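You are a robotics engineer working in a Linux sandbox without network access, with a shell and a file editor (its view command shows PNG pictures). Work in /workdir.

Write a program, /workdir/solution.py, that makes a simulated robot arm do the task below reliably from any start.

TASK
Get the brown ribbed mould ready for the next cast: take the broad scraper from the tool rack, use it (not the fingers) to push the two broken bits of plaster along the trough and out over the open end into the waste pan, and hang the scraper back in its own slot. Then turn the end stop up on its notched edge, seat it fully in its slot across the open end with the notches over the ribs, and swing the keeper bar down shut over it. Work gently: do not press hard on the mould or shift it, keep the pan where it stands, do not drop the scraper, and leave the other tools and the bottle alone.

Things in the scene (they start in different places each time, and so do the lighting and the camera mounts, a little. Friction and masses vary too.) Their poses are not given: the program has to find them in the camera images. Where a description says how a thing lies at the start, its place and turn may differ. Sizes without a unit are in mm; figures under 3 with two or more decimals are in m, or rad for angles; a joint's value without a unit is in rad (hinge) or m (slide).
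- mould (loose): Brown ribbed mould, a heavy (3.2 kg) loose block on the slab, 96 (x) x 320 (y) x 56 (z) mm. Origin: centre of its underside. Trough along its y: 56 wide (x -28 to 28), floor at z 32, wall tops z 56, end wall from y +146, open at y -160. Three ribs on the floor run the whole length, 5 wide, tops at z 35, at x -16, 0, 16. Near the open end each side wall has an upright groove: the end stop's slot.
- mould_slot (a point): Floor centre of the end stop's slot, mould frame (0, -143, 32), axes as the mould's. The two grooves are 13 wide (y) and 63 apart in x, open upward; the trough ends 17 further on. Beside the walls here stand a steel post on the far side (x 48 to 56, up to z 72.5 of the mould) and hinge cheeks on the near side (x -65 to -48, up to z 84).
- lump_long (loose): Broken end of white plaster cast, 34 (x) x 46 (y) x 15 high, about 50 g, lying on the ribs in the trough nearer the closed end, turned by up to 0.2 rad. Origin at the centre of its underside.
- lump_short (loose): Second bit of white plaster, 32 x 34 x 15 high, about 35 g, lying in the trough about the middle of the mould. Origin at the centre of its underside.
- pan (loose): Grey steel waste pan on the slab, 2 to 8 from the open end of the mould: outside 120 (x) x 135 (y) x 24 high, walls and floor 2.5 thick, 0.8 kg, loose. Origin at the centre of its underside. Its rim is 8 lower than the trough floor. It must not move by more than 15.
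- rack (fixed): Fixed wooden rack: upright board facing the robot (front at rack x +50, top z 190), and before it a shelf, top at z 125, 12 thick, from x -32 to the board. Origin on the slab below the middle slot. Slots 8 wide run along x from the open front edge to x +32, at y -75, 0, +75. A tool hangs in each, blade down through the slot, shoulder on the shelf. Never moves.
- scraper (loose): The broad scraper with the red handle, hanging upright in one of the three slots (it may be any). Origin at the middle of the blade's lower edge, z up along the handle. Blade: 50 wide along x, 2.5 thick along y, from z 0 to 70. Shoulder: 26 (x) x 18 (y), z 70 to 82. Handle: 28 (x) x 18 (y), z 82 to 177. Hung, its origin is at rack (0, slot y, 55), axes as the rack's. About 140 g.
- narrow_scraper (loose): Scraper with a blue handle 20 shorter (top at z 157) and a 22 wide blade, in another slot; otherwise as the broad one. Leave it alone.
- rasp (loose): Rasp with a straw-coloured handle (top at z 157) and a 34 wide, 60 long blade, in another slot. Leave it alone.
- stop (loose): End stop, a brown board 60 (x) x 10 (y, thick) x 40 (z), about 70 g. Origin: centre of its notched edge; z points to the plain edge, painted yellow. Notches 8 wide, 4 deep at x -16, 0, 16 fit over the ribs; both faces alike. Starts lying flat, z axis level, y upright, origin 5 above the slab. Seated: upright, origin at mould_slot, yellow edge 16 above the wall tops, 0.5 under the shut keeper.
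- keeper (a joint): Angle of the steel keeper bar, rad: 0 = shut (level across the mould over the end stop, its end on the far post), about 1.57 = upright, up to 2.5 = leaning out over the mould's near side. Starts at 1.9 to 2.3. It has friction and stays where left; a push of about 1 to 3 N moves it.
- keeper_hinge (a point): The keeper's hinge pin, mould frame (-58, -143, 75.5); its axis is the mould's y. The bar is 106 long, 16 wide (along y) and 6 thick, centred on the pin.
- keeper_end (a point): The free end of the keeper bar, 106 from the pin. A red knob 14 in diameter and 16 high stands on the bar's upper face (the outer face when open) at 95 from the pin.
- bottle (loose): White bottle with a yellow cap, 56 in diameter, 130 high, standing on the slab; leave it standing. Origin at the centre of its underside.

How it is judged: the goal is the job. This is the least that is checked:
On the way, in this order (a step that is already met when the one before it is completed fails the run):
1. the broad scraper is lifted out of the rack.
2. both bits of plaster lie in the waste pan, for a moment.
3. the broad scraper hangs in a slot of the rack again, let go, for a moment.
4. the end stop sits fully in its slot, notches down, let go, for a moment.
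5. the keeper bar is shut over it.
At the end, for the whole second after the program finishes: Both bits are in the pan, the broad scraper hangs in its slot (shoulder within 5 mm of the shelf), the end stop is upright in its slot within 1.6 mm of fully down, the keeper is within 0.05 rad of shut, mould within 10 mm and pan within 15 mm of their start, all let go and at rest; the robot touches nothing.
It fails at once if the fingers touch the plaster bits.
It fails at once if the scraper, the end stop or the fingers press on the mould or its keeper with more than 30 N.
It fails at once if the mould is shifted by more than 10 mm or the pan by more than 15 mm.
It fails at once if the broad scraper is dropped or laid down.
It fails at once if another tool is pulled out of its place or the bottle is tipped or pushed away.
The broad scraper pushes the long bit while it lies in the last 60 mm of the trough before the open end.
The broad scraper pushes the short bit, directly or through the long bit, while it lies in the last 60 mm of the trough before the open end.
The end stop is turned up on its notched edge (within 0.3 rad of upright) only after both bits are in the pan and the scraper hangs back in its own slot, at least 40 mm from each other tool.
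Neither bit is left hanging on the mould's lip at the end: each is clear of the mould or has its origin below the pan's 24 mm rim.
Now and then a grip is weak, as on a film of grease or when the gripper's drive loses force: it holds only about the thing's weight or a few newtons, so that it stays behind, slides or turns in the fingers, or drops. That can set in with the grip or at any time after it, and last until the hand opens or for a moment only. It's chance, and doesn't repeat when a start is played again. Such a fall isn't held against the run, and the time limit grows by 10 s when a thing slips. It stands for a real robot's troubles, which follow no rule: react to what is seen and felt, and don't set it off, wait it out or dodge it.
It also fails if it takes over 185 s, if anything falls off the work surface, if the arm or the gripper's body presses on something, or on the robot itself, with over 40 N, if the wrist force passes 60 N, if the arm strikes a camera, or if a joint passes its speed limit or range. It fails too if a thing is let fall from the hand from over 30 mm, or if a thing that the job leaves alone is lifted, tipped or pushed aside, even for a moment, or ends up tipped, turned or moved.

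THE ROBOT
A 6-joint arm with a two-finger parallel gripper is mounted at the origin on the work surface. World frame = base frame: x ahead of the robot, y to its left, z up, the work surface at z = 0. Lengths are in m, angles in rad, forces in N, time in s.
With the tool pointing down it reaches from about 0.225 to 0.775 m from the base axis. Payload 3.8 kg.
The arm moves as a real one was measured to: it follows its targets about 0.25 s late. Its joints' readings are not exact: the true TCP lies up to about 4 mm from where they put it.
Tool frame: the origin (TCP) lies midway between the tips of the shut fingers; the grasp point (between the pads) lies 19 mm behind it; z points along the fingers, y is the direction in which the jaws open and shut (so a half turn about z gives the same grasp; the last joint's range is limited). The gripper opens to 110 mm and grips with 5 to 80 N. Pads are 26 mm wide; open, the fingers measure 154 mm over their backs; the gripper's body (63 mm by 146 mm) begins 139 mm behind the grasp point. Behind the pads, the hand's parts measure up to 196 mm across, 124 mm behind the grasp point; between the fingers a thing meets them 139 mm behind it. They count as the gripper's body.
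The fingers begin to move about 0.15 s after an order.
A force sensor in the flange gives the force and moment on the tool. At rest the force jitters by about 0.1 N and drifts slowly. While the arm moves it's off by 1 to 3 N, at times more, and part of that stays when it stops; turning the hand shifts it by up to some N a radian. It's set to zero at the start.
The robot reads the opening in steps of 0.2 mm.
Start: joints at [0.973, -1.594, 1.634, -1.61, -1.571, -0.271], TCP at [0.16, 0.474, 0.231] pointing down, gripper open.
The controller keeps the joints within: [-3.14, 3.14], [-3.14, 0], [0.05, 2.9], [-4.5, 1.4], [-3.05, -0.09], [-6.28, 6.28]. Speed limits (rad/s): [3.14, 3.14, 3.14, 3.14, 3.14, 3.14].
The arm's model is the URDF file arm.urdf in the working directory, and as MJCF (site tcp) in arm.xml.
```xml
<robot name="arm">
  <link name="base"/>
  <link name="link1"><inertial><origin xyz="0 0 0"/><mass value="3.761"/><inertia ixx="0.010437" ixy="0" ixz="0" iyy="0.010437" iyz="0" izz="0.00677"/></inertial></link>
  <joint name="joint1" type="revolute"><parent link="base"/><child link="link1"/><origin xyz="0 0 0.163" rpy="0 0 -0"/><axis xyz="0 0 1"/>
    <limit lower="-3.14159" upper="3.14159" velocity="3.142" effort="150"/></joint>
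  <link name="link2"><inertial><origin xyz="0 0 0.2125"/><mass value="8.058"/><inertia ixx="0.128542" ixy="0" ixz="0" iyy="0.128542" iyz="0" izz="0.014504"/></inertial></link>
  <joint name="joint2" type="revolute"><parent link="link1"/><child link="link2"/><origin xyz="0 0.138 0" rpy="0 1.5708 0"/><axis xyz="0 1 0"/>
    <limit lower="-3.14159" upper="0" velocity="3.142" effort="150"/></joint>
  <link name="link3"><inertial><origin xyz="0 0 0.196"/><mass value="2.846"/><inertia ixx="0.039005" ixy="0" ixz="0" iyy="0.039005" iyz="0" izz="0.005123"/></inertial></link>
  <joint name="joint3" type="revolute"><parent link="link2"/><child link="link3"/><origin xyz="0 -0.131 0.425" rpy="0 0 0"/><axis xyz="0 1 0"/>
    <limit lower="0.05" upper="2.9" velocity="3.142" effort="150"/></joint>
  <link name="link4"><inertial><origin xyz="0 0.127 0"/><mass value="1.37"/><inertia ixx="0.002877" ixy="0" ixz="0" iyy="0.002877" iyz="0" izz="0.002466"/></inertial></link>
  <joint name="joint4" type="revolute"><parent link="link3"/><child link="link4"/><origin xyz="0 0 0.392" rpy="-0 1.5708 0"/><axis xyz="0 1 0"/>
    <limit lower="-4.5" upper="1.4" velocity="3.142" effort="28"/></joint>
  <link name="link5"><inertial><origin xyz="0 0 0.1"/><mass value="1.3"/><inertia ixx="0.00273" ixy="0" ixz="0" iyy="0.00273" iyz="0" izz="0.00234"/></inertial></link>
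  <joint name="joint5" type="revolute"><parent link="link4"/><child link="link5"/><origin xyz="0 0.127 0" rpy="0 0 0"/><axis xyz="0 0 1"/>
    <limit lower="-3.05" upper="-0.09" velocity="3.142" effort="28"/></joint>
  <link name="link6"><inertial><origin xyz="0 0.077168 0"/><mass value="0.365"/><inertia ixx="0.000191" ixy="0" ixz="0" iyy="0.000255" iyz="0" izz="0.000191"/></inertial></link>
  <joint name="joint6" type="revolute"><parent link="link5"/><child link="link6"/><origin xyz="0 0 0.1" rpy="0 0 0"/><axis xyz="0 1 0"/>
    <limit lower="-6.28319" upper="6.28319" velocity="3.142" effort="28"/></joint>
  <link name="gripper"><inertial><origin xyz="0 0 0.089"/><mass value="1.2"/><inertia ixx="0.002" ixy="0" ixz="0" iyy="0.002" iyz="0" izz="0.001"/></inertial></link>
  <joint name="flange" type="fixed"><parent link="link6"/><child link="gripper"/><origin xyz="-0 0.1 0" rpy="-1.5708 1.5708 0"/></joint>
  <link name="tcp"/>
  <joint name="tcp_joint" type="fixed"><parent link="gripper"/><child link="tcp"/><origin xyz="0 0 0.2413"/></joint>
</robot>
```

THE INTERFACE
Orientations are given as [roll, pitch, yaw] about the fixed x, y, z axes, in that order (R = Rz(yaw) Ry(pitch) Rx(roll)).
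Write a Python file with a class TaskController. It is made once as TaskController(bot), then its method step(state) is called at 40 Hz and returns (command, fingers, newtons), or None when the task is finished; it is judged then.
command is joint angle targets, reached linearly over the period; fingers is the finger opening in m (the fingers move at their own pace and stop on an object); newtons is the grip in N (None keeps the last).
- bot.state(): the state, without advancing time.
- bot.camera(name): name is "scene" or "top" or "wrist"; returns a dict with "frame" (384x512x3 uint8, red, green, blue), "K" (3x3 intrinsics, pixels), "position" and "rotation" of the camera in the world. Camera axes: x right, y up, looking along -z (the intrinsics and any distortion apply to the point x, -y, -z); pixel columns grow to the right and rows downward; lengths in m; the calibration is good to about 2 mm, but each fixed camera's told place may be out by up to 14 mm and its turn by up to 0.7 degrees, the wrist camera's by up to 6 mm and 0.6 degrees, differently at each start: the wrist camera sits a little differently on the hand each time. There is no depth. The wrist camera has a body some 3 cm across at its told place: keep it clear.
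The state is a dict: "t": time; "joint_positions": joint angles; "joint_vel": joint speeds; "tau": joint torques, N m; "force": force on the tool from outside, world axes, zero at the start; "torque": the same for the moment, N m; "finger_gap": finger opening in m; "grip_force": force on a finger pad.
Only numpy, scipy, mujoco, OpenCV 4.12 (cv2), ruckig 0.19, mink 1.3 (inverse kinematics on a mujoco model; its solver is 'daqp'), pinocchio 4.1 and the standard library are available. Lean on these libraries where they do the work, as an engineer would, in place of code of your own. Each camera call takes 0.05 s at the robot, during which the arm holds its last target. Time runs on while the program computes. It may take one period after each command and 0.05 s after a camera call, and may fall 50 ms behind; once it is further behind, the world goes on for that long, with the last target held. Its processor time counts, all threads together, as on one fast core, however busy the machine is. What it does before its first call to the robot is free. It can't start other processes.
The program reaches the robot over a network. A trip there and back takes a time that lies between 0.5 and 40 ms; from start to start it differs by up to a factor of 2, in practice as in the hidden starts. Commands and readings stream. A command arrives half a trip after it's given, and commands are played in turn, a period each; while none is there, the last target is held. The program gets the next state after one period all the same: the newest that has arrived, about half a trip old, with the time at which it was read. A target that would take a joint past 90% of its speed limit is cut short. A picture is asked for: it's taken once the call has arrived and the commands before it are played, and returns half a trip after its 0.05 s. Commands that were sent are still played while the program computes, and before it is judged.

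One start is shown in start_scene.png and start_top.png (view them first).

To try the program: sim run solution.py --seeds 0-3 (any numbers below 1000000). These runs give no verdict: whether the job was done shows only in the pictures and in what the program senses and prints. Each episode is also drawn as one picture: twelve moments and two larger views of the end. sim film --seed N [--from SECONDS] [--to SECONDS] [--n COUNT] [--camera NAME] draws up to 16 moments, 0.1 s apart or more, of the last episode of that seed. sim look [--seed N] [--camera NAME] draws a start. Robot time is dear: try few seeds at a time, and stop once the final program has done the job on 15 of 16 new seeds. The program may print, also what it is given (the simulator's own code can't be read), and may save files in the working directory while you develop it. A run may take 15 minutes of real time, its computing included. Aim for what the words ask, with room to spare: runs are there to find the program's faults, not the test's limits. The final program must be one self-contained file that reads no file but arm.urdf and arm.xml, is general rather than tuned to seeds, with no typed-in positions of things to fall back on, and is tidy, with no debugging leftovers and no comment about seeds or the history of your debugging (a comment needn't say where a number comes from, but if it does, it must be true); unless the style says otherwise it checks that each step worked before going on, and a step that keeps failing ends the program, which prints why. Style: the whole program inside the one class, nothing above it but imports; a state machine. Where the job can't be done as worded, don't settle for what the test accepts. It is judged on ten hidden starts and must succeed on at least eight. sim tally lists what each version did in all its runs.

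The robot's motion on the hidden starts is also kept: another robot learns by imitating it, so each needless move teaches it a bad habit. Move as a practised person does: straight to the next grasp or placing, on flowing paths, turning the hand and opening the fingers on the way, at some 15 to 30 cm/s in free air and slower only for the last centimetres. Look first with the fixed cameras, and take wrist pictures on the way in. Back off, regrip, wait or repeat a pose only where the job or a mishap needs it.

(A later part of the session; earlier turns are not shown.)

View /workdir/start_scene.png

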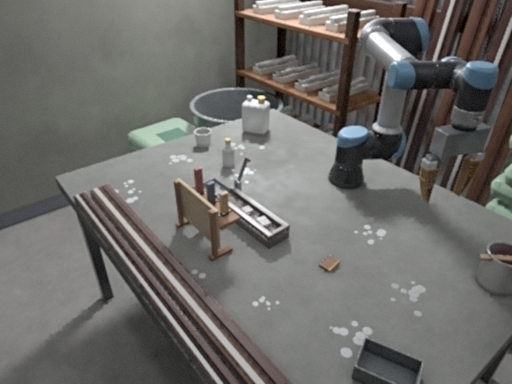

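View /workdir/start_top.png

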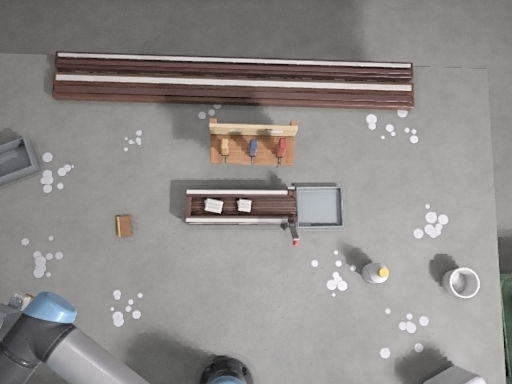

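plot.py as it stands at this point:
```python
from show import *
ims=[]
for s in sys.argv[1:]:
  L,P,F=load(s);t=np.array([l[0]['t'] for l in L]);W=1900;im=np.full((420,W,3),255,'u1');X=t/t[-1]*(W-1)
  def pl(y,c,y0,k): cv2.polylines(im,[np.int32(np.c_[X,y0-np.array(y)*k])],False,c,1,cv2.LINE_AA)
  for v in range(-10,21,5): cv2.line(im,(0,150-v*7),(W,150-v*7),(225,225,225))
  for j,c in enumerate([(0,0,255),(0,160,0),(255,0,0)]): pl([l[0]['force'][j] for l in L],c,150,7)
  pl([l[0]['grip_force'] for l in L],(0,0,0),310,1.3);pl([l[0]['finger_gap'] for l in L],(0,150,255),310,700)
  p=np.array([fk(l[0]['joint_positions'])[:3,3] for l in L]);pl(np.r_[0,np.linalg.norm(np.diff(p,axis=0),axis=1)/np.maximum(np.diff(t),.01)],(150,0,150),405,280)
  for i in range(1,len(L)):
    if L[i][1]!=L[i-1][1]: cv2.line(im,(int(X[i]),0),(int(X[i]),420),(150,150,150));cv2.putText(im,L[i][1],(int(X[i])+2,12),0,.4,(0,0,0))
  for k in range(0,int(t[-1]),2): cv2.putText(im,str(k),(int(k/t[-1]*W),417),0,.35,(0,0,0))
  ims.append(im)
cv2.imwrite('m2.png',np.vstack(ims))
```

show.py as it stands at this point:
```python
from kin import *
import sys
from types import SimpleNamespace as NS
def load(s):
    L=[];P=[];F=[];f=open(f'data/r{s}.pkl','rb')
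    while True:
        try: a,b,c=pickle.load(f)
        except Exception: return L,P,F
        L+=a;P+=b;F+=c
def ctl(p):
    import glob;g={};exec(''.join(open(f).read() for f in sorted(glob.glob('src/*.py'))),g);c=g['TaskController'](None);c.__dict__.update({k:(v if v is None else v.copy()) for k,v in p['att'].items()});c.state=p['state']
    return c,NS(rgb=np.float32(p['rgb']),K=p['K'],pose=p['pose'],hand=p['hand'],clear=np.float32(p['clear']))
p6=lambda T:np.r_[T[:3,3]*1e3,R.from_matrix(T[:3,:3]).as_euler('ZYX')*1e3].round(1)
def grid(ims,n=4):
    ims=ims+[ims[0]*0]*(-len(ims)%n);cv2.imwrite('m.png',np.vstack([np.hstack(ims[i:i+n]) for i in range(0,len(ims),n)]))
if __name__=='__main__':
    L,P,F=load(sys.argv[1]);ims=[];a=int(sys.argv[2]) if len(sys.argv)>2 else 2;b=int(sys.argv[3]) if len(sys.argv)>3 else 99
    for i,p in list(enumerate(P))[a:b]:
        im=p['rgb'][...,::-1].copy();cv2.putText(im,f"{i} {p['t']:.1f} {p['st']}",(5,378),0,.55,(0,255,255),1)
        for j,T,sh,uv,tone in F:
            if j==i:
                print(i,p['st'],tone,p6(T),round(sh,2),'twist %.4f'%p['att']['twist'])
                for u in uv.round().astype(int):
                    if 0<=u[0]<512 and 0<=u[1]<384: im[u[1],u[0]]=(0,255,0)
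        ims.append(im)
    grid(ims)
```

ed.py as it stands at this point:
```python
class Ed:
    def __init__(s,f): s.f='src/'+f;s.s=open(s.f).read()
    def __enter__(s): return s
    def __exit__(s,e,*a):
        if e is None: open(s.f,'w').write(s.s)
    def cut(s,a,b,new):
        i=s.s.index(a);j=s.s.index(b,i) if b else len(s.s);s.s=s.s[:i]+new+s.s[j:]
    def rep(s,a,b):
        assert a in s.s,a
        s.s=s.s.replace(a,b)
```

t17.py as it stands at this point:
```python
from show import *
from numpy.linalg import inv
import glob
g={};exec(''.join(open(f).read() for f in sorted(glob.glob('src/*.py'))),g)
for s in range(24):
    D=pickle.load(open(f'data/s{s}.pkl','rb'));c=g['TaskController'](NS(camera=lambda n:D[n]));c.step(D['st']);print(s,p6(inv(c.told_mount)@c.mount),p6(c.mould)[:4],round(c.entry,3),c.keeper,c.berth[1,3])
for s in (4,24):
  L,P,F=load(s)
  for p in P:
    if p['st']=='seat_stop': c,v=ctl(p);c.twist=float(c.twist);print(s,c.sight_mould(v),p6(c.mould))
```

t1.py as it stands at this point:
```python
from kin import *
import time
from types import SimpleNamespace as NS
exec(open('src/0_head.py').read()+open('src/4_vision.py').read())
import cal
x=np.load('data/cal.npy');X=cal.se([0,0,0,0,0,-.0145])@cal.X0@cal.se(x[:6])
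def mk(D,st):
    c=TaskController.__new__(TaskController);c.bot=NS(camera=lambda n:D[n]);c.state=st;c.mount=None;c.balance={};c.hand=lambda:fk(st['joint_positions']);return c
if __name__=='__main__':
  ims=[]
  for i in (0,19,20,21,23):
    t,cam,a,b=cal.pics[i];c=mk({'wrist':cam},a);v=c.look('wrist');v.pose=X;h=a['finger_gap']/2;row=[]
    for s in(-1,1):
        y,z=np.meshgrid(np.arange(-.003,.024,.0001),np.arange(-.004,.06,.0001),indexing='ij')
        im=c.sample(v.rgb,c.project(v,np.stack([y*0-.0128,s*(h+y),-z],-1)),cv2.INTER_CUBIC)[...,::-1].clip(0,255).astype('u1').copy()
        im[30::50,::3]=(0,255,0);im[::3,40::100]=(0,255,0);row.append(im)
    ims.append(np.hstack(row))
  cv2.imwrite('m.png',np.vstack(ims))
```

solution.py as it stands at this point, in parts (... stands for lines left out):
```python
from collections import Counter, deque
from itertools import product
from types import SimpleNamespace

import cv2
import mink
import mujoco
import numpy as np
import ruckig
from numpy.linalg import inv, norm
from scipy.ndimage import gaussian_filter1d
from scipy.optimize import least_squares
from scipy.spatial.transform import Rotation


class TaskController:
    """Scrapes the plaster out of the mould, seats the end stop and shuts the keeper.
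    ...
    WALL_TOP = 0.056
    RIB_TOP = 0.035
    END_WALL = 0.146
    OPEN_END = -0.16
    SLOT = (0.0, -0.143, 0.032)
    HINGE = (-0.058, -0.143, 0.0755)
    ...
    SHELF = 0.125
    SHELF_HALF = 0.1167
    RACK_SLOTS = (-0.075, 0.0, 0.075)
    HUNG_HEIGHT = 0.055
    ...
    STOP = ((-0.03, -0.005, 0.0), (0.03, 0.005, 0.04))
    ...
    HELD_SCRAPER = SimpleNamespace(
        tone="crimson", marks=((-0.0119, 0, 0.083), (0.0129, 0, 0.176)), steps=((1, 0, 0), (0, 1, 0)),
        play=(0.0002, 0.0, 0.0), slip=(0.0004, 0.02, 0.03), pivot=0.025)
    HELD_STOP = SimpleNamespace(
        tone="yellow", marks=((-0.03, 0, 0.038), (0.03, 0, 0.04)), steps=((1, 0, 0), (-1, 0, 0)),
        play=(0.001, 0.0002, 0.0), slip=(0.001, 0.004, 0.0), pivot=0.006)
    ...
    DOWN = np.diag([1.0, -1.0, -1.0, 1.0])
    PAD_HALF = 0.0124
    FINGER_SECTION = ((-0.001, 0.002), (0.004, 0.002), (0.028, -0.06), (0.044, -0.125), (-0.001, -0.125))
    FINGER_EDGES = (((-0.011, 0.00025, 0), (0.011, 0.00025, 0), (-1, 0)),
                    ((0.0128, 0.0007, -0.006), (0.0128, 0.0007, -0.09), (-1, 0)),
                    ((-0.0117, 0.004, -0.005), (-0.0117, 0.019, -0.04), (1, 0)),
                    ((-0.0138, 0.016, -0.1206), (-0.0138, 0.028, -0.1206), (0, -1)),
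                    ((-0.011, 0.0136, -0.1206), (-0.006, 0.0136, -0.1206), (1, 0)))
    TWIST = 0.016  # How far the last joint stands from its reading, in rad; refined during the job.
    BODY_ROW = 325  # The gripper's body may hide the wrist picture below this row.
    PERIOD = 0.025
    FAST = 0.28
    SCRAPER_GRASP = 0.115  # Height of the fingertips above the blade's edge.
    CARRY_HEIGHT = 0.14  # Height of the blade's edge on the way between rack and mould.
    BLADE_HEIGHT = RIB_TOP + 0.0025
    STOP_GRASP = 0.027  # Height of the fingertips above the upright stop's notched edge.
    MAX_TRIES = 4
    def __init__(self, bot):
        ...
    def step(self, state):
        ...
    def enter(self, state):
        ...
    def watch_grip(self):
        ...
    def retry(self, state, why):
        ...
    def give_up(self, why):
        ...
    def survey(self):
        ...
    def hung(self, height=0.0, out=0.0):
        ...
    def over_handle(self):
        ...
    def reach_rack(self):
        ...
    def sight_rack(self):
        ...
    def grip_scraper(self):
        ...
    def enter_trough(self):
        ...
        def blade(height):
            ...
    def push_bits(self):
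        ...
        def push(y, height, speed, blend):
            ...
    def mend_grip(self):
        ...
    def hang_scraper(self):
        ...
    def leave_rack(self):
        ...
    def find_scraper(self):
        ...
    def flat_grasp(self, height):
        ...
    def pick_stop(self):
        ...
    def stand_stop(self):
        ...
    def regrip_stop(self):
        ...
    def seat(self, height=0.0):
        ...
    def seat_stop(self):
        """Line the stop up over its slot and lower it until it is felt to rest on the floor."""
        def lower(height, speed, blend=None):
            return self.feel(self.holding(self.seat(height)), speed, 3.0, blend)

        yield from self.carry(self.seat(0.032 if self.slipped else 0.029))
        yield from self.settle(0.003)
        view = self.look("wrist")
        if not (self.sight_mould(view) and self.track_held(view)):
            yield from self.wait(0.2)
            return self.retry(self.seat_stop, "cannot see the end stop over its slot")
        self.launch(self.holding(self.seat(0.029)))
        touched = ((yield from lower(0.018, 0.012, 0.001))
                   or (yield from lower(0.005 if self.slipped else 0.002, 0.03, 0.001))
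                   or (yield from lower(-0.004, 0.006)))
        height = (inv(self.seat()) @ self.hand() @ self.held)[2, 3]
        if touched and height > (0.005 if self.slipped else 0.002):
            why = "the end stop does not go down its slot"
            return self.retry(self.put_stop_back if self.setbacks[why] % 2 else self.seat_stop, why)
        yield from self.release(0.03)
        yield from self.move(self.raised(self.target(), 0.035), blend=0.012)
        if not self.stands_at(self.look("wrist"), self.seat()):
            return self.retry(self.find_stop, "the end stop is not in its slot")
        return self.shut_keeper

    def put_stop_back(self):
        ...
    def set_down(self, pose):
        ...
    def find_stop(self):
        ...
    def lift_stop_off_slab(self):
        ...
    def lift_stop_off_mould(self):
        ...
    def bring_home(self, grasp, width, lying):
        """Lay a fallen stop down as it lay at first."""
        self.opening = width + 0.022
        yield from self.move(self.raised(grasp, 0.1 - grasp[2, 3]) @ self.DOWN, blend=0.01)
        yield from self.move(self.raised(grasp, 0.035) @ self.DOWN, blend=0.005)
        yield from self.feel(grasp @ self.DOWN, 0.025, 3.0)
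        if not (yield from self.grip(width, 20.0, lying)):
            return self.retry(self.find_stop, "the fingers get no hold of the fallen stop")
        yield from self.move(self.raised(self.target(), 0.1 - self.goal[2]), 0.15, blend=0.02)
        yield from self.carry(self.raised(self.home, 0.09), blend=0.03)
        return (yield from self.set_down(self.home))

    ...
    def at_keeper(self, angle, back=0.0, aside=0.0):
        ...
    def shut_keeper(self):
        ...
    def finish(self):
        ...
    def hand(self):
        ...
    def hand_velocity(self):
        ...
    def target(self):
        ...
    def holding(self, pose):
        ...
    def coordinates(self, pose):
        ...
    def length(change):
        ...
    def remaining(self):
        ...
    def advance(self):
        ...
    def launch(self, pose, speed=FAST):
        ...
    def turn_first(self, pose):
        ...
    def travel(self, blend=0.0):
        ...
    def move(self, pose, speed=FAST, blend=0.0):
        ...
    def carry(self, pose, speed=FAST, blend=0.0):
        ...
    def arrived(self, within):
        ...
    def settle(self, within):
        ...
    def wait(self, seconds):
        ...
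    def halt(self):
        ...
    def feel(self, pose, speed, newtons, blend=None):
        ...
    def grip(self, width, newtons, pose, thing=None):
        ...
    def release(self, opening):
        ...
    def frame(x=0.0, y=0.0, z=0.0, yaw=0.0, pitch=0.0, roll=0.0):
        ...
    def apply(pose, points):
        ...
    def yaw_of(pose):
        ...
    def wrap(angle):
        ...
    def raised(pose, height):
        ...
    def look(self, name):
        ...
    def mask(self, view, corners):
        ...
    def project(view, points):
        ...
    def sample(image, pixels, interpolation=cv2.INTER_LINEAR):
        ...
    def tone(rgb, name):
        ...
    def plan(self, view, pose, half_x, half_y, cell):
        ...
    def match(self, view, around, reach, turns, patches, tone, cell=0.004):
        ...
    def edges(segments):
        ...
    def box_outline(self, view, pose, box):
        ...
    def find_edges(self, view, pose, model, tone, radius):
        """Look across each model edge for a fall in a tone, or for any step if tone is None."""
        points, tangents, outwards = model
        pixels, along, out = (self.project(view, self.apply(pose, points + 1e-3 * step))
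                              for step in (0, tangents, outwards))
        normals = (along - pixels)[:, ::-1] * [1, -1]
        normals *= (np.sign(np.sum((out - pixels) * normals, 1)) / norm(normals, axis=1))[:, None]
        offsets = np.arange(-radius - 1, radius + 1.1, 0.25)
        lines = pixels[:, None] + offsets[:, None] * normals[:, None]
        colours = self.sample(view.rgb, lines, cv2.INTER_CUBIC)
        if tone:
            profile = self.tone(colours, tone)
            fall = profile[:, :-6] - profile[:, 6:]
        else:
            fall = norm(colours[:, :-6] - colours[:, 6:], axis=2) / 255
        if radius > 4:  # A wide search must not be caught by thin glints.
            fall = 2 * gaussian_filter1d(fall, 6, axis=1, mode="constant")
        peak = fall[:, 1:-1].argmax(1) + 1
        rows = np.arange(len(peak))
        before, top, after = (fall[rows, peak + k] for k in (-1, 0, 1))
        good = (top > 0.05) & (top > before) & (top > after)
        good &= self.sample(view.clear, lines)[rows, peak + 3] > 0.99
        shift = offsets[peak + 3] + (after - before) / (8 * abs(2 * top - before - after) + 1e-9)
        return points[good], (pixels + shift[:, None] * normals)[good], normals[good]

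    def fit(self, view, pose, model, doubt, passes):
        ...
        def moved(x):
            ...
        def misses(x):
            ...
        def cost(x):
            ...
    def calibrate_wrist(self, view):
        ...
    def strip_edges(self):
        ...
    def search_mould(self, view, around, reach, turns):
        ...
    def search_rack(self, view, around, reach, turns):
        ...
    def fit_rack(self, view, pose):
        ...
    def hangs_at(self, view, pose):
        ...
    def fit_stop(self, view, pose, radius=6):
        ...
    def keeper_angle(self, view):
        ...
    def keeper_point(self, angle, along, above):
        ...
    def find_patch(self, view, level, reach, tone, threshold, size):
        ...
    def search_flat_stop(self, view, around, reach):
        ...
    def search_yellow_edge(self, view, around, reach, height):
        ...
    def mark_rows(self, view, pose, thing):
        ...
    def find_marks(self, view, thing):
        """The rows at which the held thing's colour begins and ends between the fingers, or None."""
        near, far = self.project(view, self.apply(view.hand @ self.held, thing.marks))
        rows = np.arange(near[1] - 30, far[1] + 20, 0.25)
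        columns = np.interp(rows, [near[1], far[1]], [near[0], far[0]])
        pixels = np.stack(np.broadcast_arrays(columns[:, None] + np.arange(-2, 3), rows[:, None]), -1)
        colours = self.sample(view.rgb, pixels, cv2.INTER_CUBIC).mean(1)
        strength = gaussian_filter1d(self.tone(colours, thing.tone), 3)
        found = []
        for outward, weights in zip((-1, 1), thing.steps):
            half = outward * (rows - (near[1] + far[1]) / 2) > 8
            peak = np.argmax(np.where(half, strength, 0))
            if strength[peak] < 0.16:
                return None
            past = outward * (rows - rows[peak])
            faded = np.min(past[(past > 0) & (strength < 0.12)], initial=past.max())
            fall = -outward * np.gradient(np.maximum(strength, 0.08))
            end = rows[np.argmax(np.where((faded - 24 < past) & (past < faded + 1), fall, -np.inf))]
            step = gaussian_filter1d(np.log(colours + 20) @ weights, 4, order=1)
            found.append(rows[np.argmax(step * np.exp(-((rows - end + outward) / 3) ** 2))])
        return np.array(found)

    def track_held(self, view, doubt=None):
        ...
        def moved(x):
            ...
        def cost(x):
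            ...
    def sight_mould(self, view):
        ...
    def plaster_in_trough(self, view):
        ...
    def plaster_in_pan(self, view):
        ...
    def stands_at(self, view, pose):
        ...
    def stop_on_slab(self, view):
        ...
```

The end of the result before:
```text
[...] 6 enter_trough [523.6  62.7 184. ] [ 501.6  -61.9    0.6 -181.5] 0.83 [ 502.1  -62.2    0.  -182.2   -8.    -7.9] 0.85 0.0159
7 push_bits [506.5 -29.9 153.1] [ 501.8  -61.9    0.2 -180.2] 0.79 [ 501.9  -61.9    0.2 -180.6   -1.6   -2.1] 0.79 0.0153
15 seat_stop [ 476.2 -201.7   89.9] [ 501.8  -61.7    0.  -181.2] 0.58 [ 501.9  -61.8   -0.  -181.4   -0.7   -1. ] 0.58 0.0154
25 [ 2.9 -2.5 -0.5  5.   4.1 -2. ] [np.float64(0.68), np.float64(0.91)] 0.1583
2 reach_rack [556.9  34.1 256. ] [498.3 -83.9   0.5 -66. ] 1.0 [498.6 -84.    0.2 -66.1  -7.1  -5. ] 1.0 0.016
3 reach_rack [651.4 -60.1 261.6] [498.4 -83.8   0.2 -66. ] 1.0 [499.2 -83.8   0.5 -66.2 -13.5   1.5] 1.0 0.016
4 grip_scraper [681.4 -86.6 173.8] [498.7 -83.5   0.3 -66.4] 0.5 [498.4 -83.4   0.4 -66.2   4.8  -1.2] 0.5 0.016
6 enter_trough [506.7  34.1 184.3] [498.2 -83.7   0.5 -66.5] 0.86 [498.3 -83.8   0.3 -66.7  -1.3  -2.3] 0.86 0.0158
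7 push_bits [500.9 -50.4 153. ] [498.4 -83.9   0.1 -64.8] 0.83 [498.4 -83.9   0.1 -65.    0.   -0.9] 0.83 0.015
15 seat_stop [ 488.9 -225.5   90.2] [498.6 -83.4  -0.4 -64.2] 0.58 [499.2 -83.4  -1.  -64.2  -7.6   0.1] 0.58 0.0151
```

```bash
cd /workdir; python plot.py 25 27; cat > t18.py <<'E'
from show import *
L,P,F=load(4);c,v=ctl(P[16]);M=P[16]['att']['mould'];y=np.arange(-.145,-.122,.001)
for x in(-.038,-.042): print(c.sample(v.rgb,c.project(v,c.apply(M,np.c_[y*0+x,y,y*0+.056]))[None])[0,:,1].round())
for s in(25,27):
  L,P,F=load(s);c,v=ctl([p for p in P if p['st']=='seat_stop'][0]);print([(round((fk(l[0]['joint_positions'])[2,3]-.027-c.seat()[2,3])*1e3,1).item(),round(l[0]['force'][2],1).item()) for l in L if l[1]=='seat_stop'][-75:-20:3])
E
python t18.py
```

View /workdir/m2.png

```text
[ 76.  76.  74.  77.  77.  74.  77.  78.  67.  79. 174. 155.  89. 158. 185. 185. 184. 182. 183. 185. 189. 189. 189.]
[ 71.  71.  71.  72.  74.  74.  73.  73.  68.  72. 169. 151.  93. 165. 185. 178. 179. 185. 181. 183. 182. 182. 184.]
[(5.6, -0.3), (3.9, -0.1), (2.6, -0.3), (1.6, -0.2), (0.9, -0.0), (0.3, 0.1), (-0.3, -0.1), (-0.8, -0.0), (-1.2, 2.1), (-1.6, 1.9), (-2.0, 1.7), (-2.4, 2.0), (-2.9, 2.0), (-3.3, 2.1), (-3.7, 2.0), (-4.0, 2.3), (-4.1, 1.9), (-4.2, 2.4), (-4.3, 1.9)]
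[(15.3, -0.9), (13.3, -0.5), (11.1, -0.5), (8.9, -0.3), (6.8, -0.7), (4.9, -0.8), (3.6, -0.4), (2.6, -0.9), (1.9, -0.8), (1.2, -0.7), (0.7, -0.7), (0.2, -0.7), (-0.3, -0.5), (-0.8, -0.3), (-1.1, 2.1), (-1.5, 2.7), (-1.9, 2.2), (-2.2, 2.1), (-2.2, -0.1)]
```

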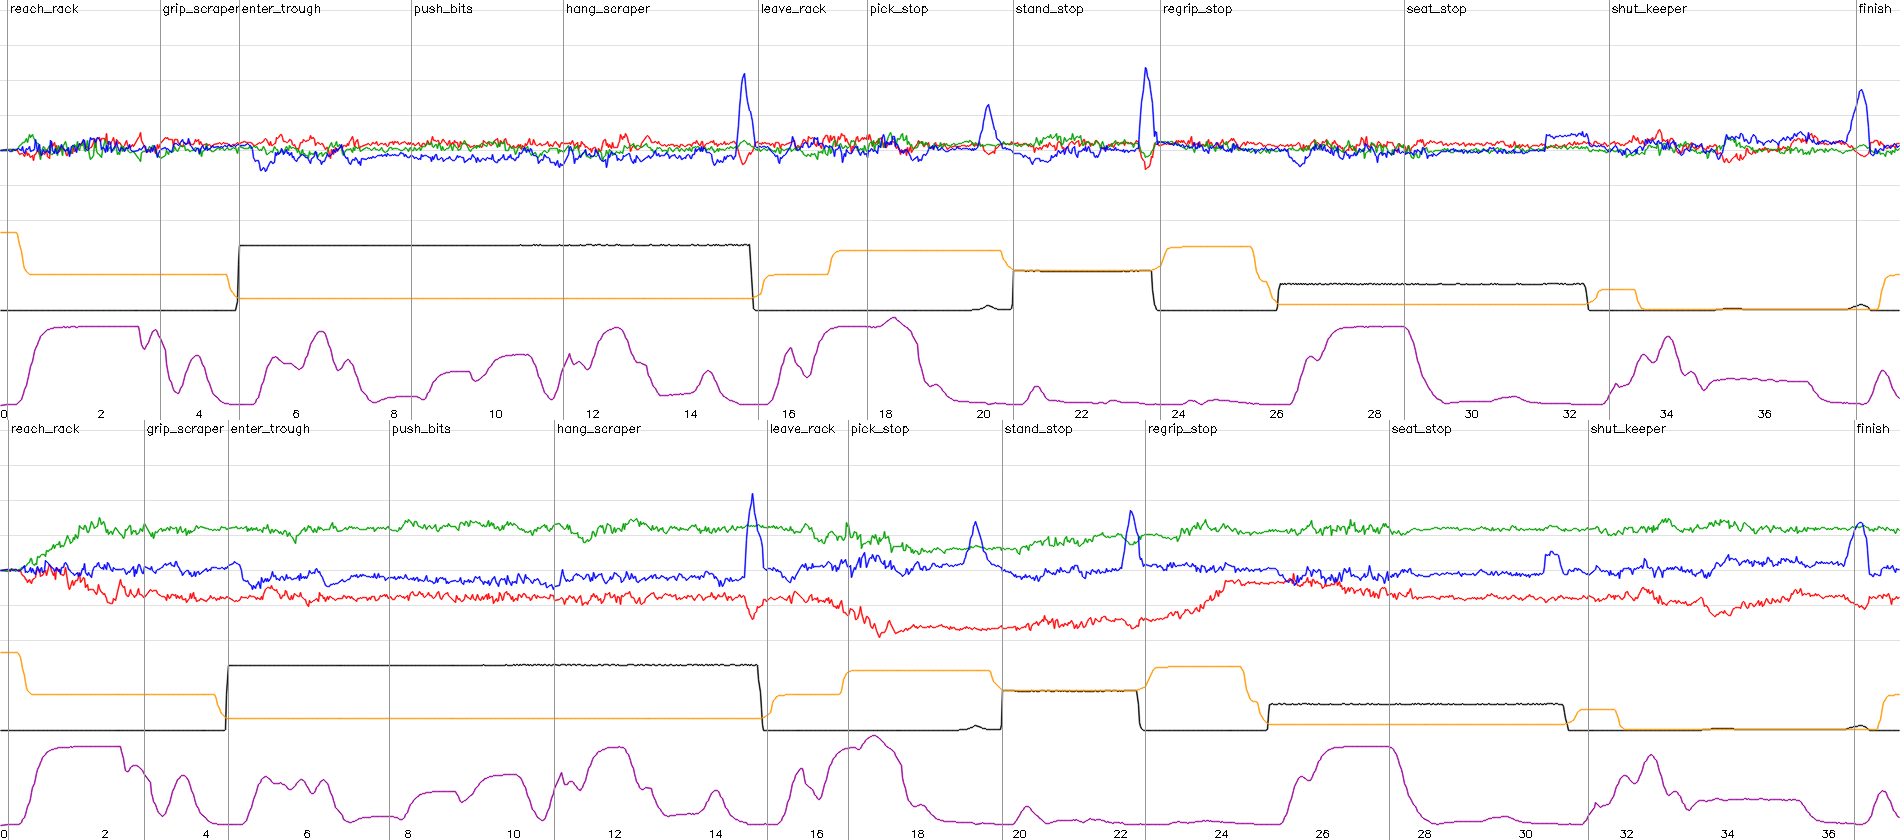

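```bash
cd /workdir; python - <<'E'
from ed import Ed
with Ed('4_vision.py') as e:
    e.rep("""        if radius > 4:  # A wide search must not be caught by thin glints.
""","""        if radius > 4:
""")
    e.rep("""            fall = profile[:, :-6]""","""            if radius > 6:  # A wide search must not be caught by thin glints.
                profile = grey_opening(profile, size=(1, 17))
            fall = profile[:, :-6]""")
    e.rep("far[1] + 20, 0.25)","far[1] + 26, 0.25)");e.rep("faded - 24 <","faded - 29 <")
with Ed('0_head.py') as e:
    e.rep("import gaussian_filter1d","import gaussian_filter1d, grey_opening")
with Ed('1_states.py') as e:
    e.rep("""        height = (inv(self.seat())""","""        if not touched:  # It may have been stopped all the same, and slid in a weak grip.
            self.slipped = True
            self.track_held(self.look("wrist"), (0.001, 0.02, 0.0))
            self.halt()
        height = (inv(self.seat())""")
    e.rep("if touched and height >","if height >")
E
python t17.py 2>&1 | grep -v leak | tail -12; cat src/*.py > solution.py; awk 'length>110{print FILENAME": "FNR}' solution.py; sed -n 15,480p solution.py
```

```text
16 [ 0.6 -2.9  2.4 -2.8 -1.4  3.2] [506.7  15.7   0.   79. ] 0.114 2.2 -0.075
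17 [ 0.4  2.8  4.3 -7.1 -1.6  0.1] [ 505.6  -67.2    0.  -160.3] 0.124 2.14 0.0
18 [-2.1 -3.7  3.  -5.9  2.6  1.9] [ 532.6   36.8    0.  -123.4] 0.126 2.23 0.0
19 [ 2.  -1.8 -0.6 -8.1  2.2 -5.2] [ 564.5   12.2    0.  -157.6] 0.13 2.09 0.0
20 [-1.3  0.9  1.8  2.2  3.8  6.5] [520.9   4.4   0.  -16.7] 0.114 2.27 0.0
21 [-0.8 -1.7 -2.9  3.6 -2.8 -3.3] [518.8 -24.8   0.   62.3] 0.138 2.1 -0.075
22 [-0.1  1.6  1.6 -1.1 -5.  -1.2] [ 577.4  -32.3    0.  -199.1] 0.138 2.02 0.075
23 [-1.  -1.5  3.8 -4.5 -2.2  5.4] [ 564.8  -40.8    0.  -177. ] 0.132 2.14 -0.075
4 True [ 561.2  -32.     0.4 -177.1    0.     0. ]
4 True [ 561.   -31.9    0.5 -177.1    0.     0. ]
24 True [ 501.9  -61.7    0.  -181.7    0.     0. ]
24 True [ 501.9  -61.6    0.2 -181.2    0.     0. ]

class TaskController:
    """Scrapes the plaster out of the mould, seats the end stop and shuts the keeper.

    A state machine: each state is a generator that yields once a control period and returns the
    next state, or None to end. Poses are 4x4 matrices, lengths are in m.
    """

    # The mould, in its own frame.
    WALL_TOP = 0.056
    RIB_TOP = 0.035
    END_WALL = 0.146
    OPEN_END = -0.16
    SLOT = (0.0, -0.143, 0.032)
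    HINGE = (-0.058, -0.143, 0.0755)
    # The rack, in its own frame.
    SHELF = 0.125
    SHELF_HALF = 0.1167
    RACK_SLOTS = (-0.075, 0.0, 0.075)
    HUNG_HEIGHT = 0.055
    # The end stop's low and high corner, in its own frame.
    STOP = ((-0.03, -0.005, 0.0), (0.03, 0.005, 0.04))
    # A held thing shows between the fingers as a stretch of a tone from one mark to the other, with
    # a step of colour at each. play and slip are its likely shifts (across, down, turn) in a sound
    # and in a weak grip; it turns about a pivot this far behind the fingertips.
    HELD_SCRAPER = SimpleNamespace(
        tone="crimson", marks=((-0.0119, 0, 0.083), (0.0129, 0, 0.176)), steps=((1, 0, 0), (0, 1, 0)),
        play=(0.0002, 0.0, 0.0), slip=(0.0004, 0.02, 0.03), pivot=0.025)
    HELD_STOP = SimpleNamespace(
        tone="yellow", marks=((-0.03, 0, 0.038), (0.03, 0, 0.04)), steps=((1, 0, 0), (-1, 0, 0)),
        play=(0.001, 0.0002, 0.0), slip=(0.001, 0.004, 0.0), pivot=0.006)

    # The hand, in the tool frame, with y counted outward from a pad. At DOWN it points down with
    # its camera on the robot's side.
    DOWN = np.diag([1.0, -1.0, -1.0, 1.0])
    PAD_HALF = 0.0124
    FINGER_SECTION = ((-0.001, 0.002), (0.004, 0.002), (0.028, -0.06), (0.044, -0.125), (-0.001, -0.125))
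    FINGER_EDGES = (((-0.011, 0.00025, 0), (0.011, 0.00025, 0), (-1, 0)),
                    ((0.0128, 0.0007, -0.006), (0.0128, 0.0007, -0.09), (-1, 0)),
                    ((-0.0117, 0.004, -0.005), (-0.0117, 0.019, -0.04), (1, 0)),
                    ((-0.0138, 0.016, -0.1206), (-0.0138, 0.028, -0.1206), (0, -1)),
                    ((-0.011, 0.0136, -0.1206), (-0.006, 0.0136, -0.1206), (1, 0)))
    TWIST = 0.016  # How far the last joint stands from its reading, in rad; refined during the job.
    BODY_ROW = 325  # The gripper's body may hide the wrist picture below this row.

    PERIOD = 0.025
    FAST = 0.28
    SCRAPER_GRASP = 0.115  # Height of the fingertips above the blade's edge.
    CARRY_HEIGHT = 0.14  # Height of the blade's edge on the way between rack and mould.
    BLADE_HEIGHT = RIB_TOP + 0.0025
    STOP_GRASP = 0.027  # Height of the fingertips above the upright stop's notched edge.
    MAX_TRIES = 4

    def __init__(self, bot):
        cv2.setNumThreads(1)
        self.bot = bot
        model = mujoco.MjModel.from_xml_path("arm.xml")
        self.ordered = mink.Configuration(model)
        self.measured = mink.Configuration(model)
        self.tcp_task = mink.FrameTask("tcp", "site", position_cost=1.0, orientation_cost=0.3)
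        self.timing = ruckig.Ruckig(1)
        self.state = None
        self.forces = deque(maxlen=24)
        self.goal = None  # Where the hand's motion ends: x, y, z, yaw, pitch, roll.
        self.legs = []  # The straight moves under way, which overlap to round the corners.
        self.opening, self.squeeze = 0.11, 30.0
        self.balance = {}
        self.told_mount = self.mount = None
        self.twist = self.TWIST
        self.sightings = []
        self.mould = self.rack = self.stop = None
        self.berth = None  # The scraper's pose in the rack's frame.
        self.home = None  # Where the stop lay at first: there is room to turn it there.
        self.keeper = None  # The keeper's angle.
        self.entry = None  # The mould's y behind the plaster, where the blade goes in.
        self.scraped = self.caught = False  # The plaster has left the trough; it is in the pan.
        self.slab = 0.0  # Height of the slab beside the stop, as the arm feels it.
        self.held = None  # Pose of the held thing in the tool frame.
        self.thing = None  # How the held thing shows, if the wrist camera can track it.
        self.sag = 0  # Periods for which the grip has felt weak.
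        self.slipped = False
        self.setbacks = Counter()
        self.current = self.running = None
        self.enter(self.survey)

    def step(self, state):
        self.state = state
        self.forces.append(state["force"])
        mend = self.watch_grip()
        if mend is not self.current:
            self.halt()
            self.enter(mend)
        while self.current is not None:
            try:
                next(self.running)
                return self.advance(), self.opening, self.squeeze
            except StopIteration as end:
                self.enter(end.value)
        return None

    def enter(self, state):
        self.current = state
        if state is not None:
            self.running = state()

    def watch_grip(self):
        """The state to be in, given how the grip feels: the current one unless it needs mending."""
        if self.held is None:
            return self.current
        scraper = self.thing is self.HELD_SCRAPER
        if self.state["grip_force"] < 0.5 or self.state["finger_gap"] < 0.003:
            self.held, self.opening = None, 0.05 if scraper else 0.09
            if scraper:
                return self.retry(self.find_scraper, "the scraper slipped out of the fingers")
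            return self.retry(self.find_stop, "the end stop slipped out of the fingers")
        sagged = self.sag
        self.sag = sagged + 1 if self.state["grip_force"] < 0.6 * self.squeeze else 0
        if sagged and (self.sag == 0 or sagged % 16 == 0):
            self.slipped = True
            if self.thing is not None:
                self.track_held(self.look("wrist"), self.thing.slip)
            if scraper and self.sag and self.current in (self.enter_trough, self.push_bits):
                return self.retry(self.mend_grip, "the grip on the scraper is weak")
        return self.current

    def retry(self, state, why):
        """Go to a state that mends a setback, unless that setback keeps coming."""
        self.setbacks[why] += 1
        if self.setbacks[why] >= self.MAX_TRIES:
            return self.give_up(why)
        print(f"{self.state['t']:.1f} s: {why}; trying again")
        return state

    def give_up(self, why):
        print(f"{self.state['t']:.1f} s: giving up: {why}")

    # ------------------------------------------------------------------ states: the scraper

    def survey(self):
        """Find everything roughly in the top picture and calibrate the wrist camera."""
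        self.ordered.update(self.state["joint_positions"])
        self.goal = self.coordinates(self.hand())
        self.mount = None
        if not self.calibrate_wrist(self.look("wrist")):
            return self.retry(self.survey, "cannot see the fingers")
        top, ahead = self.look("top"), self.frame(x=0.5)
        self.mould = self.search_mould(top, ahead, (0.2, 0.3), np.linspace(-0.6, 0.6, 25))
        self.rack = self.fit_rack(top, self.search_rack(top, ahead, (0.3, 0.4), np.linspace(-0.3, 0.3, 7)))
        self.stop = self.search_flat_stop(top, ahead, (0.3, 0.6))
        if self.mould is None or self.rack is None or self.stop is None:
            return self.retry(self.survey, "cannot see the mould, the rack or the end stop")
        berths = [self.frame(0, y, self.HUNG_HEIGHT) for y in self.RACK_SLOTS]
        berths = [berth for berth in berths if self.hangs_at(top, self.rack @ berth)]
        plaster = self.plaster_in_trough(top)
        self.keeper = self.keeper_angle(top)
        if len(berths) != 1 or len(plaster) == 0 or self.keeper is None:
            return self.retry(self.survey, "cannot see the scraper, the plaster or the keeper")
        self.berth = berths[0]
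        self.entry = min(plaster.max() + 0.02, self.END_WALL - 0.008)
        yield
        return self.reach_rack

    def hung(self, height=0.0, out=0.0):
        """The scraper's pose in its slot, or that much higher and further out."""
        return self.rack @ self.berth @ self.frame(-out, 0, height)

    def over_handle(self):
        return self.hung(0.207) @ self.DOWN

    def reach_rack(self):
        """On the way to the scraper, the mould shows how far out the top camera is."""
        self.opening = 0.05
        self.turn_first(self.over_handle())
        yield from self.move(self.over_handle(), blend=0.1)
        view = self.look("wrist")
        mould = self.search_mould(view, self.mould, (0.045, 0.0), [0.0])
        if mould is None:
            yield from self.wait(0.2)
            return self.retry(self.reach_rack, "the wrist camera does not find the mould")
        for pose in (self.rack, self.stop):
            pose[:3, 3] += mould[:3, 3] - self.mould[:3, 3]
        self.mould, self.home = mould, self.stop
        self.sight_mould(view)
        yield from self.move(self.over_handle(), blend=0.001)
        self.sight_rack()
        return self.grip_scraper

    def sight_rack(self):
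        view = self.look("wrist")
        self.sight_mould(view)
        self.rack[2, 3] = self.mould[2, 3]
        rack = self.fit_rack(view, self.rack)
        if rack is not None:
            self.rack = rack
        return rack is not None

    def grip_scraper(self):
        self.opening = 0.05
        yield from self.move(self.hung(self.SCRAPER_GRASP) @ self.DOWN, 0.2)
        yield from self.settle(0.005)
        if not self.sight_rack():
            return self.retry(self.grip_scraper, "the wrist camera does not find the rack")
        self.launch(self.hung(self.SCRAPER_GRASP) @ self.DOWN)
        if not (yield from self.grip(0.018, 50.0, self.hung(), self.HELD_SCRAPER)):
            yield from self.release(0.05)
            return self.retry(self.grip_scraper, "the fingers get no firm hold of the scraper")
        self.track_held(self.look("wrist"), (0.01, 0.0, 0.0))
        return self.enter_trough

    def enter_trough(self):
        """Lift the scraper out of the rack and lower its blade in behind the plaster."""
        def blade(height):
            return self.mould @ self.frame(0, self.entry, height)

        lift = self.CARRY_HEIGHT - self.HUNG_HEIGHT
        yield from self.carry(self.hung(lift), 0.2, blend=0.045)
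        yield from self.carry(self.hung(lift, 0.06), blend=0.02)
        yield from self.carry(blade(self.CARRY_HEIGHT - 0.005), blend=0.025)
        yield from self.carry(blade(self.WALL_TOP + 0.008))
        yield from self.settle(0.007)
        view = self.look("wrist")
        if not (self.sight_mould(view) and self.track_held(view)):
            return self.retry(self.hang_scraper, "cannot see the scraper over the trough")
        self.launch(self.holding(blade(self.WALL_TOP + 0.008)))
        if (yield from self.feel(self.holding(blade(self.BLADE_HEIGHT)), 0.03, 4.0, blend=0.0005)):
            return self.retry(self.hang_scraper, "the blade does not go into the trough")
        return self.push_bits

    def push_bits(self):
        """Push the bits over the open end, briskly, for pushed slowly they land on end."""
        def push(y, height, speed, blend):
            return self.feel(self.holding(self.mould @ self.frame(0, y, height)), speed, 6.0, blend)

        end = self.OPEN_END - 0.04
        jammed = yield from push(-0.01, self.BLADE_HEIGHT, 0.12, 0.016)
        if not jammed:
            view = self.look("wrist")
            self.sight_mould(view)
            self.track_held(view)
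            jammed = ((yield from push(end, self.BLADE_HEIGHT, 0.18, 0.03))
                      or (yield from push(end, self.RIB_TOP, 0.02, 0.0005)))
        if jammed:
            return self.retry(self.hang_scraper, "the blade jams")
        yield from self.settle(0.012)
        yield from self.carry(self.mould @ self.frame(0, end, self.CARRY_HEIGHT), blend=0.04)
        view = self.look("wrist")
        if len(self.plaster_in_trough(view)):
            return self.retry(self.hang_scraper, "plaster is left in the trough")
        self.scraped, self.caught = True, self.plaster_in_pan(view)
        return self.hang_scraper

    def mend_grip(self):
        """A weak grip is renewed at the rack, or on the trough's floor if it cannot lift the scraper."""
        x, y, z = (inv(self.mould) @ self.hand() @ self.held)[:3, 3]
        if abs(x) > 0.005 or y < self.OPEN_END + 0.05 or z > self.WALL_TOP:
            return self.hang_scraper
        before = self.held[2, 3]
        yield from self.move(self.raised(self.target(), 0.012), 0.05)
        yield from self.settle(0.002)
        self.track_held(self.look("wrist"), self.thing.slip)
        if self.held[2, 3] - before < 0.006:
            return self.hang_scraper
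        y = self.apply(inv(self.mould), self.goal[:3])[1]
        standing = self.mould @ self.frame(0, y, self.RIB_TOP)
        self.halt()
        yield from self.release(0.026)
        yield from self.move(standing @ self.frame(z=self.SCRAPER_GRASP) @ self.DOWN, 0.05)
        yield from self.settle(0.002)
        if not (yield from self.grip(0.018, 50.0, standing, self.HELD_SCRAPER)):
            return self.give_up("the fingers get no new hold of the scraper")
        return self.hang_scraper

    def hang_scraper(self):
        """Hang the scraper in its slot from wherever it is: when done, or to take a new grip."""
        lift = self.CARRY_HEIGHT - self.HUNG_HEIGHT
        now = self.target() @ self.held
        x, y, z = self.apply(inv(self.hung()), now[:3, 3])
        if x < -0.055 or abs(y) > 0.004 or z > 0.065:
            yield from self.carry(self.raised(now, self.CARRY_HEIGHT - now[2, 3]), blend=0.035)
            yield from self.carry(self.hung(lift, 0.06), blend=0.025)
            yield from self.carry(self.hung(lift - 0.003, 0.008), blend=0.003)
            self.track_held(self.look("wrist"))
            if (yield from self.feel(self.holding(self.hung(0.05, 0.008)), 0.04, 5.0, blend=0.006)):
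                yield from self.carry(self.hung(lift, 0.008))
                return self.retry(self.hang_scraper, "the blade misses its slot")
        yield from self.carry(self.hung(0.005 if self.slipped else 0.002), 0.15, blend=0.001)
        yield from self.feel(self.holding(self.hung(-0.004)), 0.007, 2.0)
        yield from self.release(0.05)
        return self.leave_rack if self.scraped else self.grip_scraper

    def leave_rack(self):
        yield from self.move(self.raised(self.over_handle(), 0.015), blend=0.025)
        if not self.hangs_at(self.look("wrist"), self.hung()):
            return self.retry(self.find_scraper, "the scraper does not hang in its slot")
        if not self.caught:
            return self.give_up("the plaster left the trough but is not in the pan")
        self.launch(self.flat_grasp(0.2))
        yield from self.wait(0.6)
        self.opening = 0.085
        yield from self.travel(0.12)
        return self.pick_stop

    def find_scraper(self):
        yield from self.move(self.raised(self.target(), 0.28 - self.goal[2]), blend=0.02)
        yield from self.move(self.raised(self.over_handle(), 0.02))
        yield from self.settle(0.005)
        if self.hangs_at(self.look("wrist"), self.hung()):
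            return self.leave_rack if self.scraped else self.grip_scraper
        return self.give_up("the scraper has fallen")

    # ------------------------------------------------------------------ states: the end stop

    def flat_grasp(self, height):
        """The hand leaning halfway to the lying stop's yellow edge, its pads' corners at a height."""
        x, y, _ = self.apply(self.stop, (0, 0, 0.018))
        z = self.slab + self.PAD_HALF * np.sin(np.pi / 4) + height
        return self.frame(x, y, z, self.yaw_of(self.stop) + np.pi / 2, np.pi / 4) @ self.DOWN

    def pick_stop(self):
        """Take the lying stop by its ends. It is thin, so the fingertips first feel for the slab."""
        self.opening = 0.085
        yield from self.move(self.flat_grasp(0.025), blend=0.004)
        view = self.look("wrist")
        stop, share = self.search_flat_stop(view, self.stop, (0.08, 0.08)), 0
        if stop is not None:
            stop, share = self.fit_stop(view, stop)
        if share < 0.25 or stop[:3, 2] @ self.stop[:3, 2] < 0.9:
            return self.retry(self.find_stop, "the end stop is not where it was seen")
        self.stop = stop
        yield from self.move(self.flat_grasp(0.005), 0.1, blend=0.001)
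        if not (yield from self.feel(self.flat_grasp(-0.006), 0.01, 2.0)):
            return self.retry(self.find_stop, "the fingers do not feel the slab")
        rise = self.hand()[2, 3] - self.flat_grasp(-0.0007)[2, 3]
        if rise > 0.004:
            return self.retry(self.find_stop, "the fingers land on the end stop")
        self.slab += rise
        yield from self.move(self.flat_grasp(0.001), blend=0.0005)
        self.stop, _ = self.fit_stop(self.look("wrist"), self.raised(stop, rise))
        if not (yield from self.grip(0.06, 30.0, self.stop)):
            yield from self.release(0.085)
            return self.retry(self.pick_stop, "the fingers get no firm hold of the lying stop")
        return self.stand_stop

    def stand_stop(self):
        """Lean the hand over the other way, clear of the rack, and stand the stop on its notches."""
        x, y, _ = self.hand()[:3, 3]
        self.stop = self.frame(x, y, self.slab, min(self.yaw_of(self.stop), self.yaw_of(self.rack) - 0.2))
        yield from self.move(self.raised(self.target(), 0.025), 0.15, blend=0.018)
        yield from self.carry(self.raised(self.stop, 0.012), blend=0.01)
        if not self.slipped:
            yield from self.carry(self.raised(self.stop, 0.003), blend=0.001)
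        yield from self.feel(self.holding(self.raised(self.stop, -0.005)), 0.007, 2.0)
        yield from self.release(0.09)
        if not self.stands_at(self.look("wrist"), self.stop):
            return self.retry(self.find_stop, "the end stop does not stand")
        return self.regrip_stop

    def regrip_stop(self):
        """Take the standing stop by its faces: fingers on its ends would not fit the mould."""
        grasp = self.frame(z=self.STOP_GRASP) @ self.DOWN
        yield from self.move(self.stop @ grasp, blend=0.002)
        view = self.look("wrist")
        stop, _ = self.fit_stop(view, self.stop, 10)
        if not self.stands_at(view, stop):
            return self.retry(self.find_stop, "the end stop does not stand")
        self.stop, self.opening = stop, 0.04
        yield from self.move(self.stop @ grasp, blend=0.001)
        yield from self.settle(0.004)
        if not (yield from self.grip(0.01, 20.0, self.stop, self.HELD_STOP)):
            yield from self.release(0.04)
            return self.retry(self.regrip_stop, "the fingers get no firm hold of the standing stop")
        self.held = self.frame(self.held[0, 3], 0, self.held[2, 3]) @ self.DOWN
        yield from self.carry(self.raised(self.stop, 0.08), blend=0.045)
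        yield from self.carry(self.seat(0.048), blend=0.02)
        return self.seat_stop

    def seat(self, height=0.0):
        return self.raised(self.mould @ self.frame(*self.SLOT), height)

    def seat_stop(self):
        """Line the stop up over its slot and lower it until it is felt to rest on the floor."""
        def lower(height, speed, blend=None):
            return self.feel(self.holding(self.seat(height)), speed, 3.0, blend)

        yield from self.carry(self.seat(0.032 if self.slipped else 0.029))
        yield from self.settle(0.003)
        view = self.look("wrist")
        if not (self.sight_mould(view) and self.track_held(view)):
            yield from self.wait(0.2)
            return self.retry(self.seat_stop, "cannot see the end stop over its slot")
        self.launch(self.holding(self.seat(0.029)))
        touched = ((yield from lower(0.018, 0.012, 0.001))
                   or (yield from lower(0.005 if self.slipped else 0.002, 0.03, 0.001))
                   or (yield from lower(-0.004, 0.006)))
        if not touched:  # It may have been stopped all the same, and slid in a weak grip.
            self.slipped = True
            self.track_held(self.look("wrist"), (0.001, 0.02, 0.0))
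            self.halt()
        height = (inv(self.seat()) @ self.hand() @ self.held)[2, 3]
        if height > (0.005 if self.slipped else 0.002):
            why = "the end stop does not go down its slot"
            return self.retry(self.put_stop_back if self.setbacks[why] % 2 else self.seat_stop, why)
        yield from self.release(0.03)
        yield from self.move(self.raised(self.target(), 0.035), blend=0.012)
        if not self.stands_at(self.look("wrist"), self.seat()):
            return self.retry(self.find_stop, "the end stop is not in its slot")
        return self.shut_keeper

    def put_stop_back(self):
        """Stand the stop on the slab again, which squares it for a new grip."""
        yield from self.carry(self.seat(0.05), blend=0.005)
        yield from self.carry(self.raised(self.stop, 0.08), blend=0.03)
        return (yield from self.set_down(self.stop))

    def set_down(self, pose):
        yield from self.carry(self.raised(pose, 0.008), blend=0.002)
        yield from self.feel(self.holding(self.raised(pose, -0.02)), 0.008, 2.0)
        yield from self.release(0.09)
        return self.find_stop

    def find_stop(self):
        """See how the stop came to rest after a mishap, first from close by and then from high up."""
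        x, y, z = self.goal[:3]
        self.opening = 0.09
        if z < 0.05:
            yield from self.move(self.raised(self.target(), 0.06 - z), blend=0.02)
        for height in (0.11, 0.25):
            yield from self.move(self.frame(x, y, height, self.yaw_of(self.mould)) @ self.DOWN)
            yield from self.settle(0.003)
            view = self.look("wrist")
            if self.stands_at(view, self.seat()):
                return self.shut_keeper
            edge = self.search_yellow_edge(view, self.mould, (0.06, 0.17), self.WALL_TOP)
            if edge is not None:
                beside = self.project(view, self.apply(edge, [[(0, -0.018, 0), (0, 0.018, 0)]]))
                behind, ahead = self.sample(view.rgb, beside)[0, :, 0]
                self.stop = edge @ self.frame(yaw=0 if behind > ahead else np.pi)
                return self.lift_stop_off_mould
            stop = self.stop_on_slab(view)
            if stop is None:
                continue
            self.stop = stop
            if stop[2, 2] > 0.5:
                self.opening = 0.04
                yield from self.move(stop @ self.frame(z=0.065) @ self.DOWN, blend=0.01)
                return self.regrip_stop
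            turn = self.wrap(self.yaw_of(stop) - self.yaw_of(self.rack))
            room = abs(turn) < 0.9 and self.apply(inv(self.mould), stop[:3, 3])[1] > 0.25
            return self.pick_stop if room else self.lift_stop_off_slab
        return self.give_up("the end stop is nowhere to be seen")

    def lift_stop_off_slab(self):
        """Take a stop that lies awkwardly from above, with the jaws about along the mould."""
        quarters = round((self.yaw_of(self.mould) - self.yaw_of(self.stop)) / (np.pi / 2))
        x, y, _ = self.apply(self.stop, (0, 0, 0.02))
        grasp = self.frame(x, y, self.slab + 0.002, self.yaw_of(self.stop) + quarters * np.pi / 2)
        return (yield from self.bring_home(grasp, 0.04 if quarters % 2 else 0.06, self.stop))

    def lift_stop_off_mould(self):
        """Gather a stop that lies in or across the trough between jaws that shut along the trough."""
        y = np.clip(self.apply(inv(self.mould), self.stop[:3, 3])[1], -0.11, 0.085)
        grasp = self.mould @ self.frame(0, y, self.RIB_TOP + 0.003)
        quarters = round((self.yaw_of(self.stop) - self.yaw_of(self.mould)) / (np.pi / 2))
        lying = grasp @ self.frame(0, 0, 0.002, quarters * np.pi / 2, 0, -np.pi / 2) @ self.frame(z=-0.02)
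        return (yield from self.bring_home(grasp, 0.08, lying))
```

```bash
cd /workdir; python - <<'E'
from ed import Ed
with Ed('1_states.py') as e:
    e.rep("""        yield from self.carry(self.raised(self.home, 0.09), blend=0.03)
""","""        yield from self.move(self.frame(*self.home[:2, 3], *self.goal[2:]) @ self.DOWN, blend=0.06)
        yield from self.carry(self.raised(self.home, 0.04), blend=0.02)
""")
    e.rep("""            self.stop = stop
            if stop[2, 2] > 0.5:""","""            if not self.within_reach(stop[:3, 3]):
                return self.give_up("the end stop fell into the pan or under the rack")
            self.stop = stop
            if stop[2, 2] > 0.5:""")
    e.rep("    def lift_stop_off_slab",'''    def within_reach(self, point):
        """Whether the fingers can come down on a point without meeting the rack or the plaster."""
        rack_x, rack_y, _ = self.apply(inv(self.rack), point)
        x, y, _ = self.apply(inv(self.mould), point)
        return not (rack_x > -0.055 and abs(rack_y) < 0.17 or abs(x) < 0.065 and y < self.OPEN_END)

    def lift_stop_off_slab''')
    e.rep("fingers on its ends would not fit the mould.","the leaning fingers would land on the mould's walls.")
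    e.rep("""    def find_scraper(self):
""","""    def find_scraper(self):
        \"\"\"A scraper that stayed behind in its slot can be taken again.\"\"\"
""")
    e.rep("""    def leave_rack(self):
""","""    def leave_rack(self):
        \"\"\"See that the scraper hangs, and swing over the other tools towards the end stop.\"\"\"
""")
    e.rep("""    def grip_scraper(self):
""","""    def grip_scraper(self):
        \"\"\"Take the handle deep between the fingers, with the pads on its broad faces.\"\"\"
""")
    e.rep("for pushed slowly they land on end.","for a slow push may stand the long one on end.")
with Ed('0_head.py') as e:
    e.rep("    FINGER_SECTION","    # A finger's outline (y, z), and the edges of it that the camera sees (start, end, outward y z).\n    FINGER_SECTION")
    e.rep("self.balance = {}","self.balance = {}  # Each camera's white balance.")
    e.rep("self.told_mount = self.mount = None","self.told_mount = self.mount = None  # The wrist camera in the tool frame: as told, as found.")
E
cat src/*.py > solution.py; sim run solution.py --seeds 100-107 | tee final.txt | cut -c1-170 | sed 's/(forces smoothed.*limit)//'
```

```text
seed 100: ran (1.94 s)
  peaks : {'wrist_N': 0.03, 'joint_speed': 0.0}
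  printed:
    0.0 s: cannot see the scraper, the plaster or the keeper; trying again
    0.0 s: cannot see the scraper, the plaster or the keeper; trying again
    0.0 s: cannot see the scraper, the plaster or the keeper; trying again
    0.0 s: giving up: cannot see the scraper, the plaster or the keeper
seed 101: stopped at 18.00 s: the force at the wrist passed 60 N (18.0 s)
  peaks : {'wrist_N': 60.62, 'joint_speed': 0.67}
  printed:
    17.7 s: the end stop is not where it was seen; trying again
seed 102: ran (1.99 s)
  peaks : {'wrist_N': 0.03, 'joint_speed': 0.0}
  printed:
    0.0 s: cannot see the scraper, the plaster or the keeper; trying again
    0.0 s: cannot see the scraper, the plaster or the keeper; trying again
    0.0 s: cannot see the scraper, the plaster or the keeper; trying again
    0.0 s: giving up: cannot see the scraper, the plaster or the keeper
seed 103: ran (38.85 s)
  peaks : {'wrist_N': 10.96, 'joint_speed': 0.68}
  printed:
    37.5 s: the mould is ready
seed 104: ran (38.28 s)
  peaks : {'wrist_N': 11.93, 'joint_speed': 0.66}
  printed:
    36.9 s: the mould is ready
seed 105: ran (38.73 s)
  peaks : {'wrist_N': 11.75, 'joint_speed': 0.65}
  printed:
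    37.3 s: the mould is ready
seed 106: ran (39.72 s)
  peaks : {'wrist_N': 11.78, 'joint_speed': 0.84}
  printed:
    38.3 s: the mould is ready
seed 107: ran (39.62 s)
  peaks : {'wrist_N': 9.92, 'joint_speed': 0.69}
  printed:
    38.2 s: the mould is ready
seed 101 drawn, picture: /workdir/pics/film_82_101.png
seed 103 drawn, picture: /workdir/pics/film_82_103.png
seed 104 drawn, picture: /workdir/pics/film_82_104.png
seed 105 drawn, picture: /workdir/pics/film_82_105.png
seed 106 drawn, picture: /workdir/pics/film_82_106.png
seed 107 drawn, picture: /workdir/pics/film_82_107.png
8 run
```

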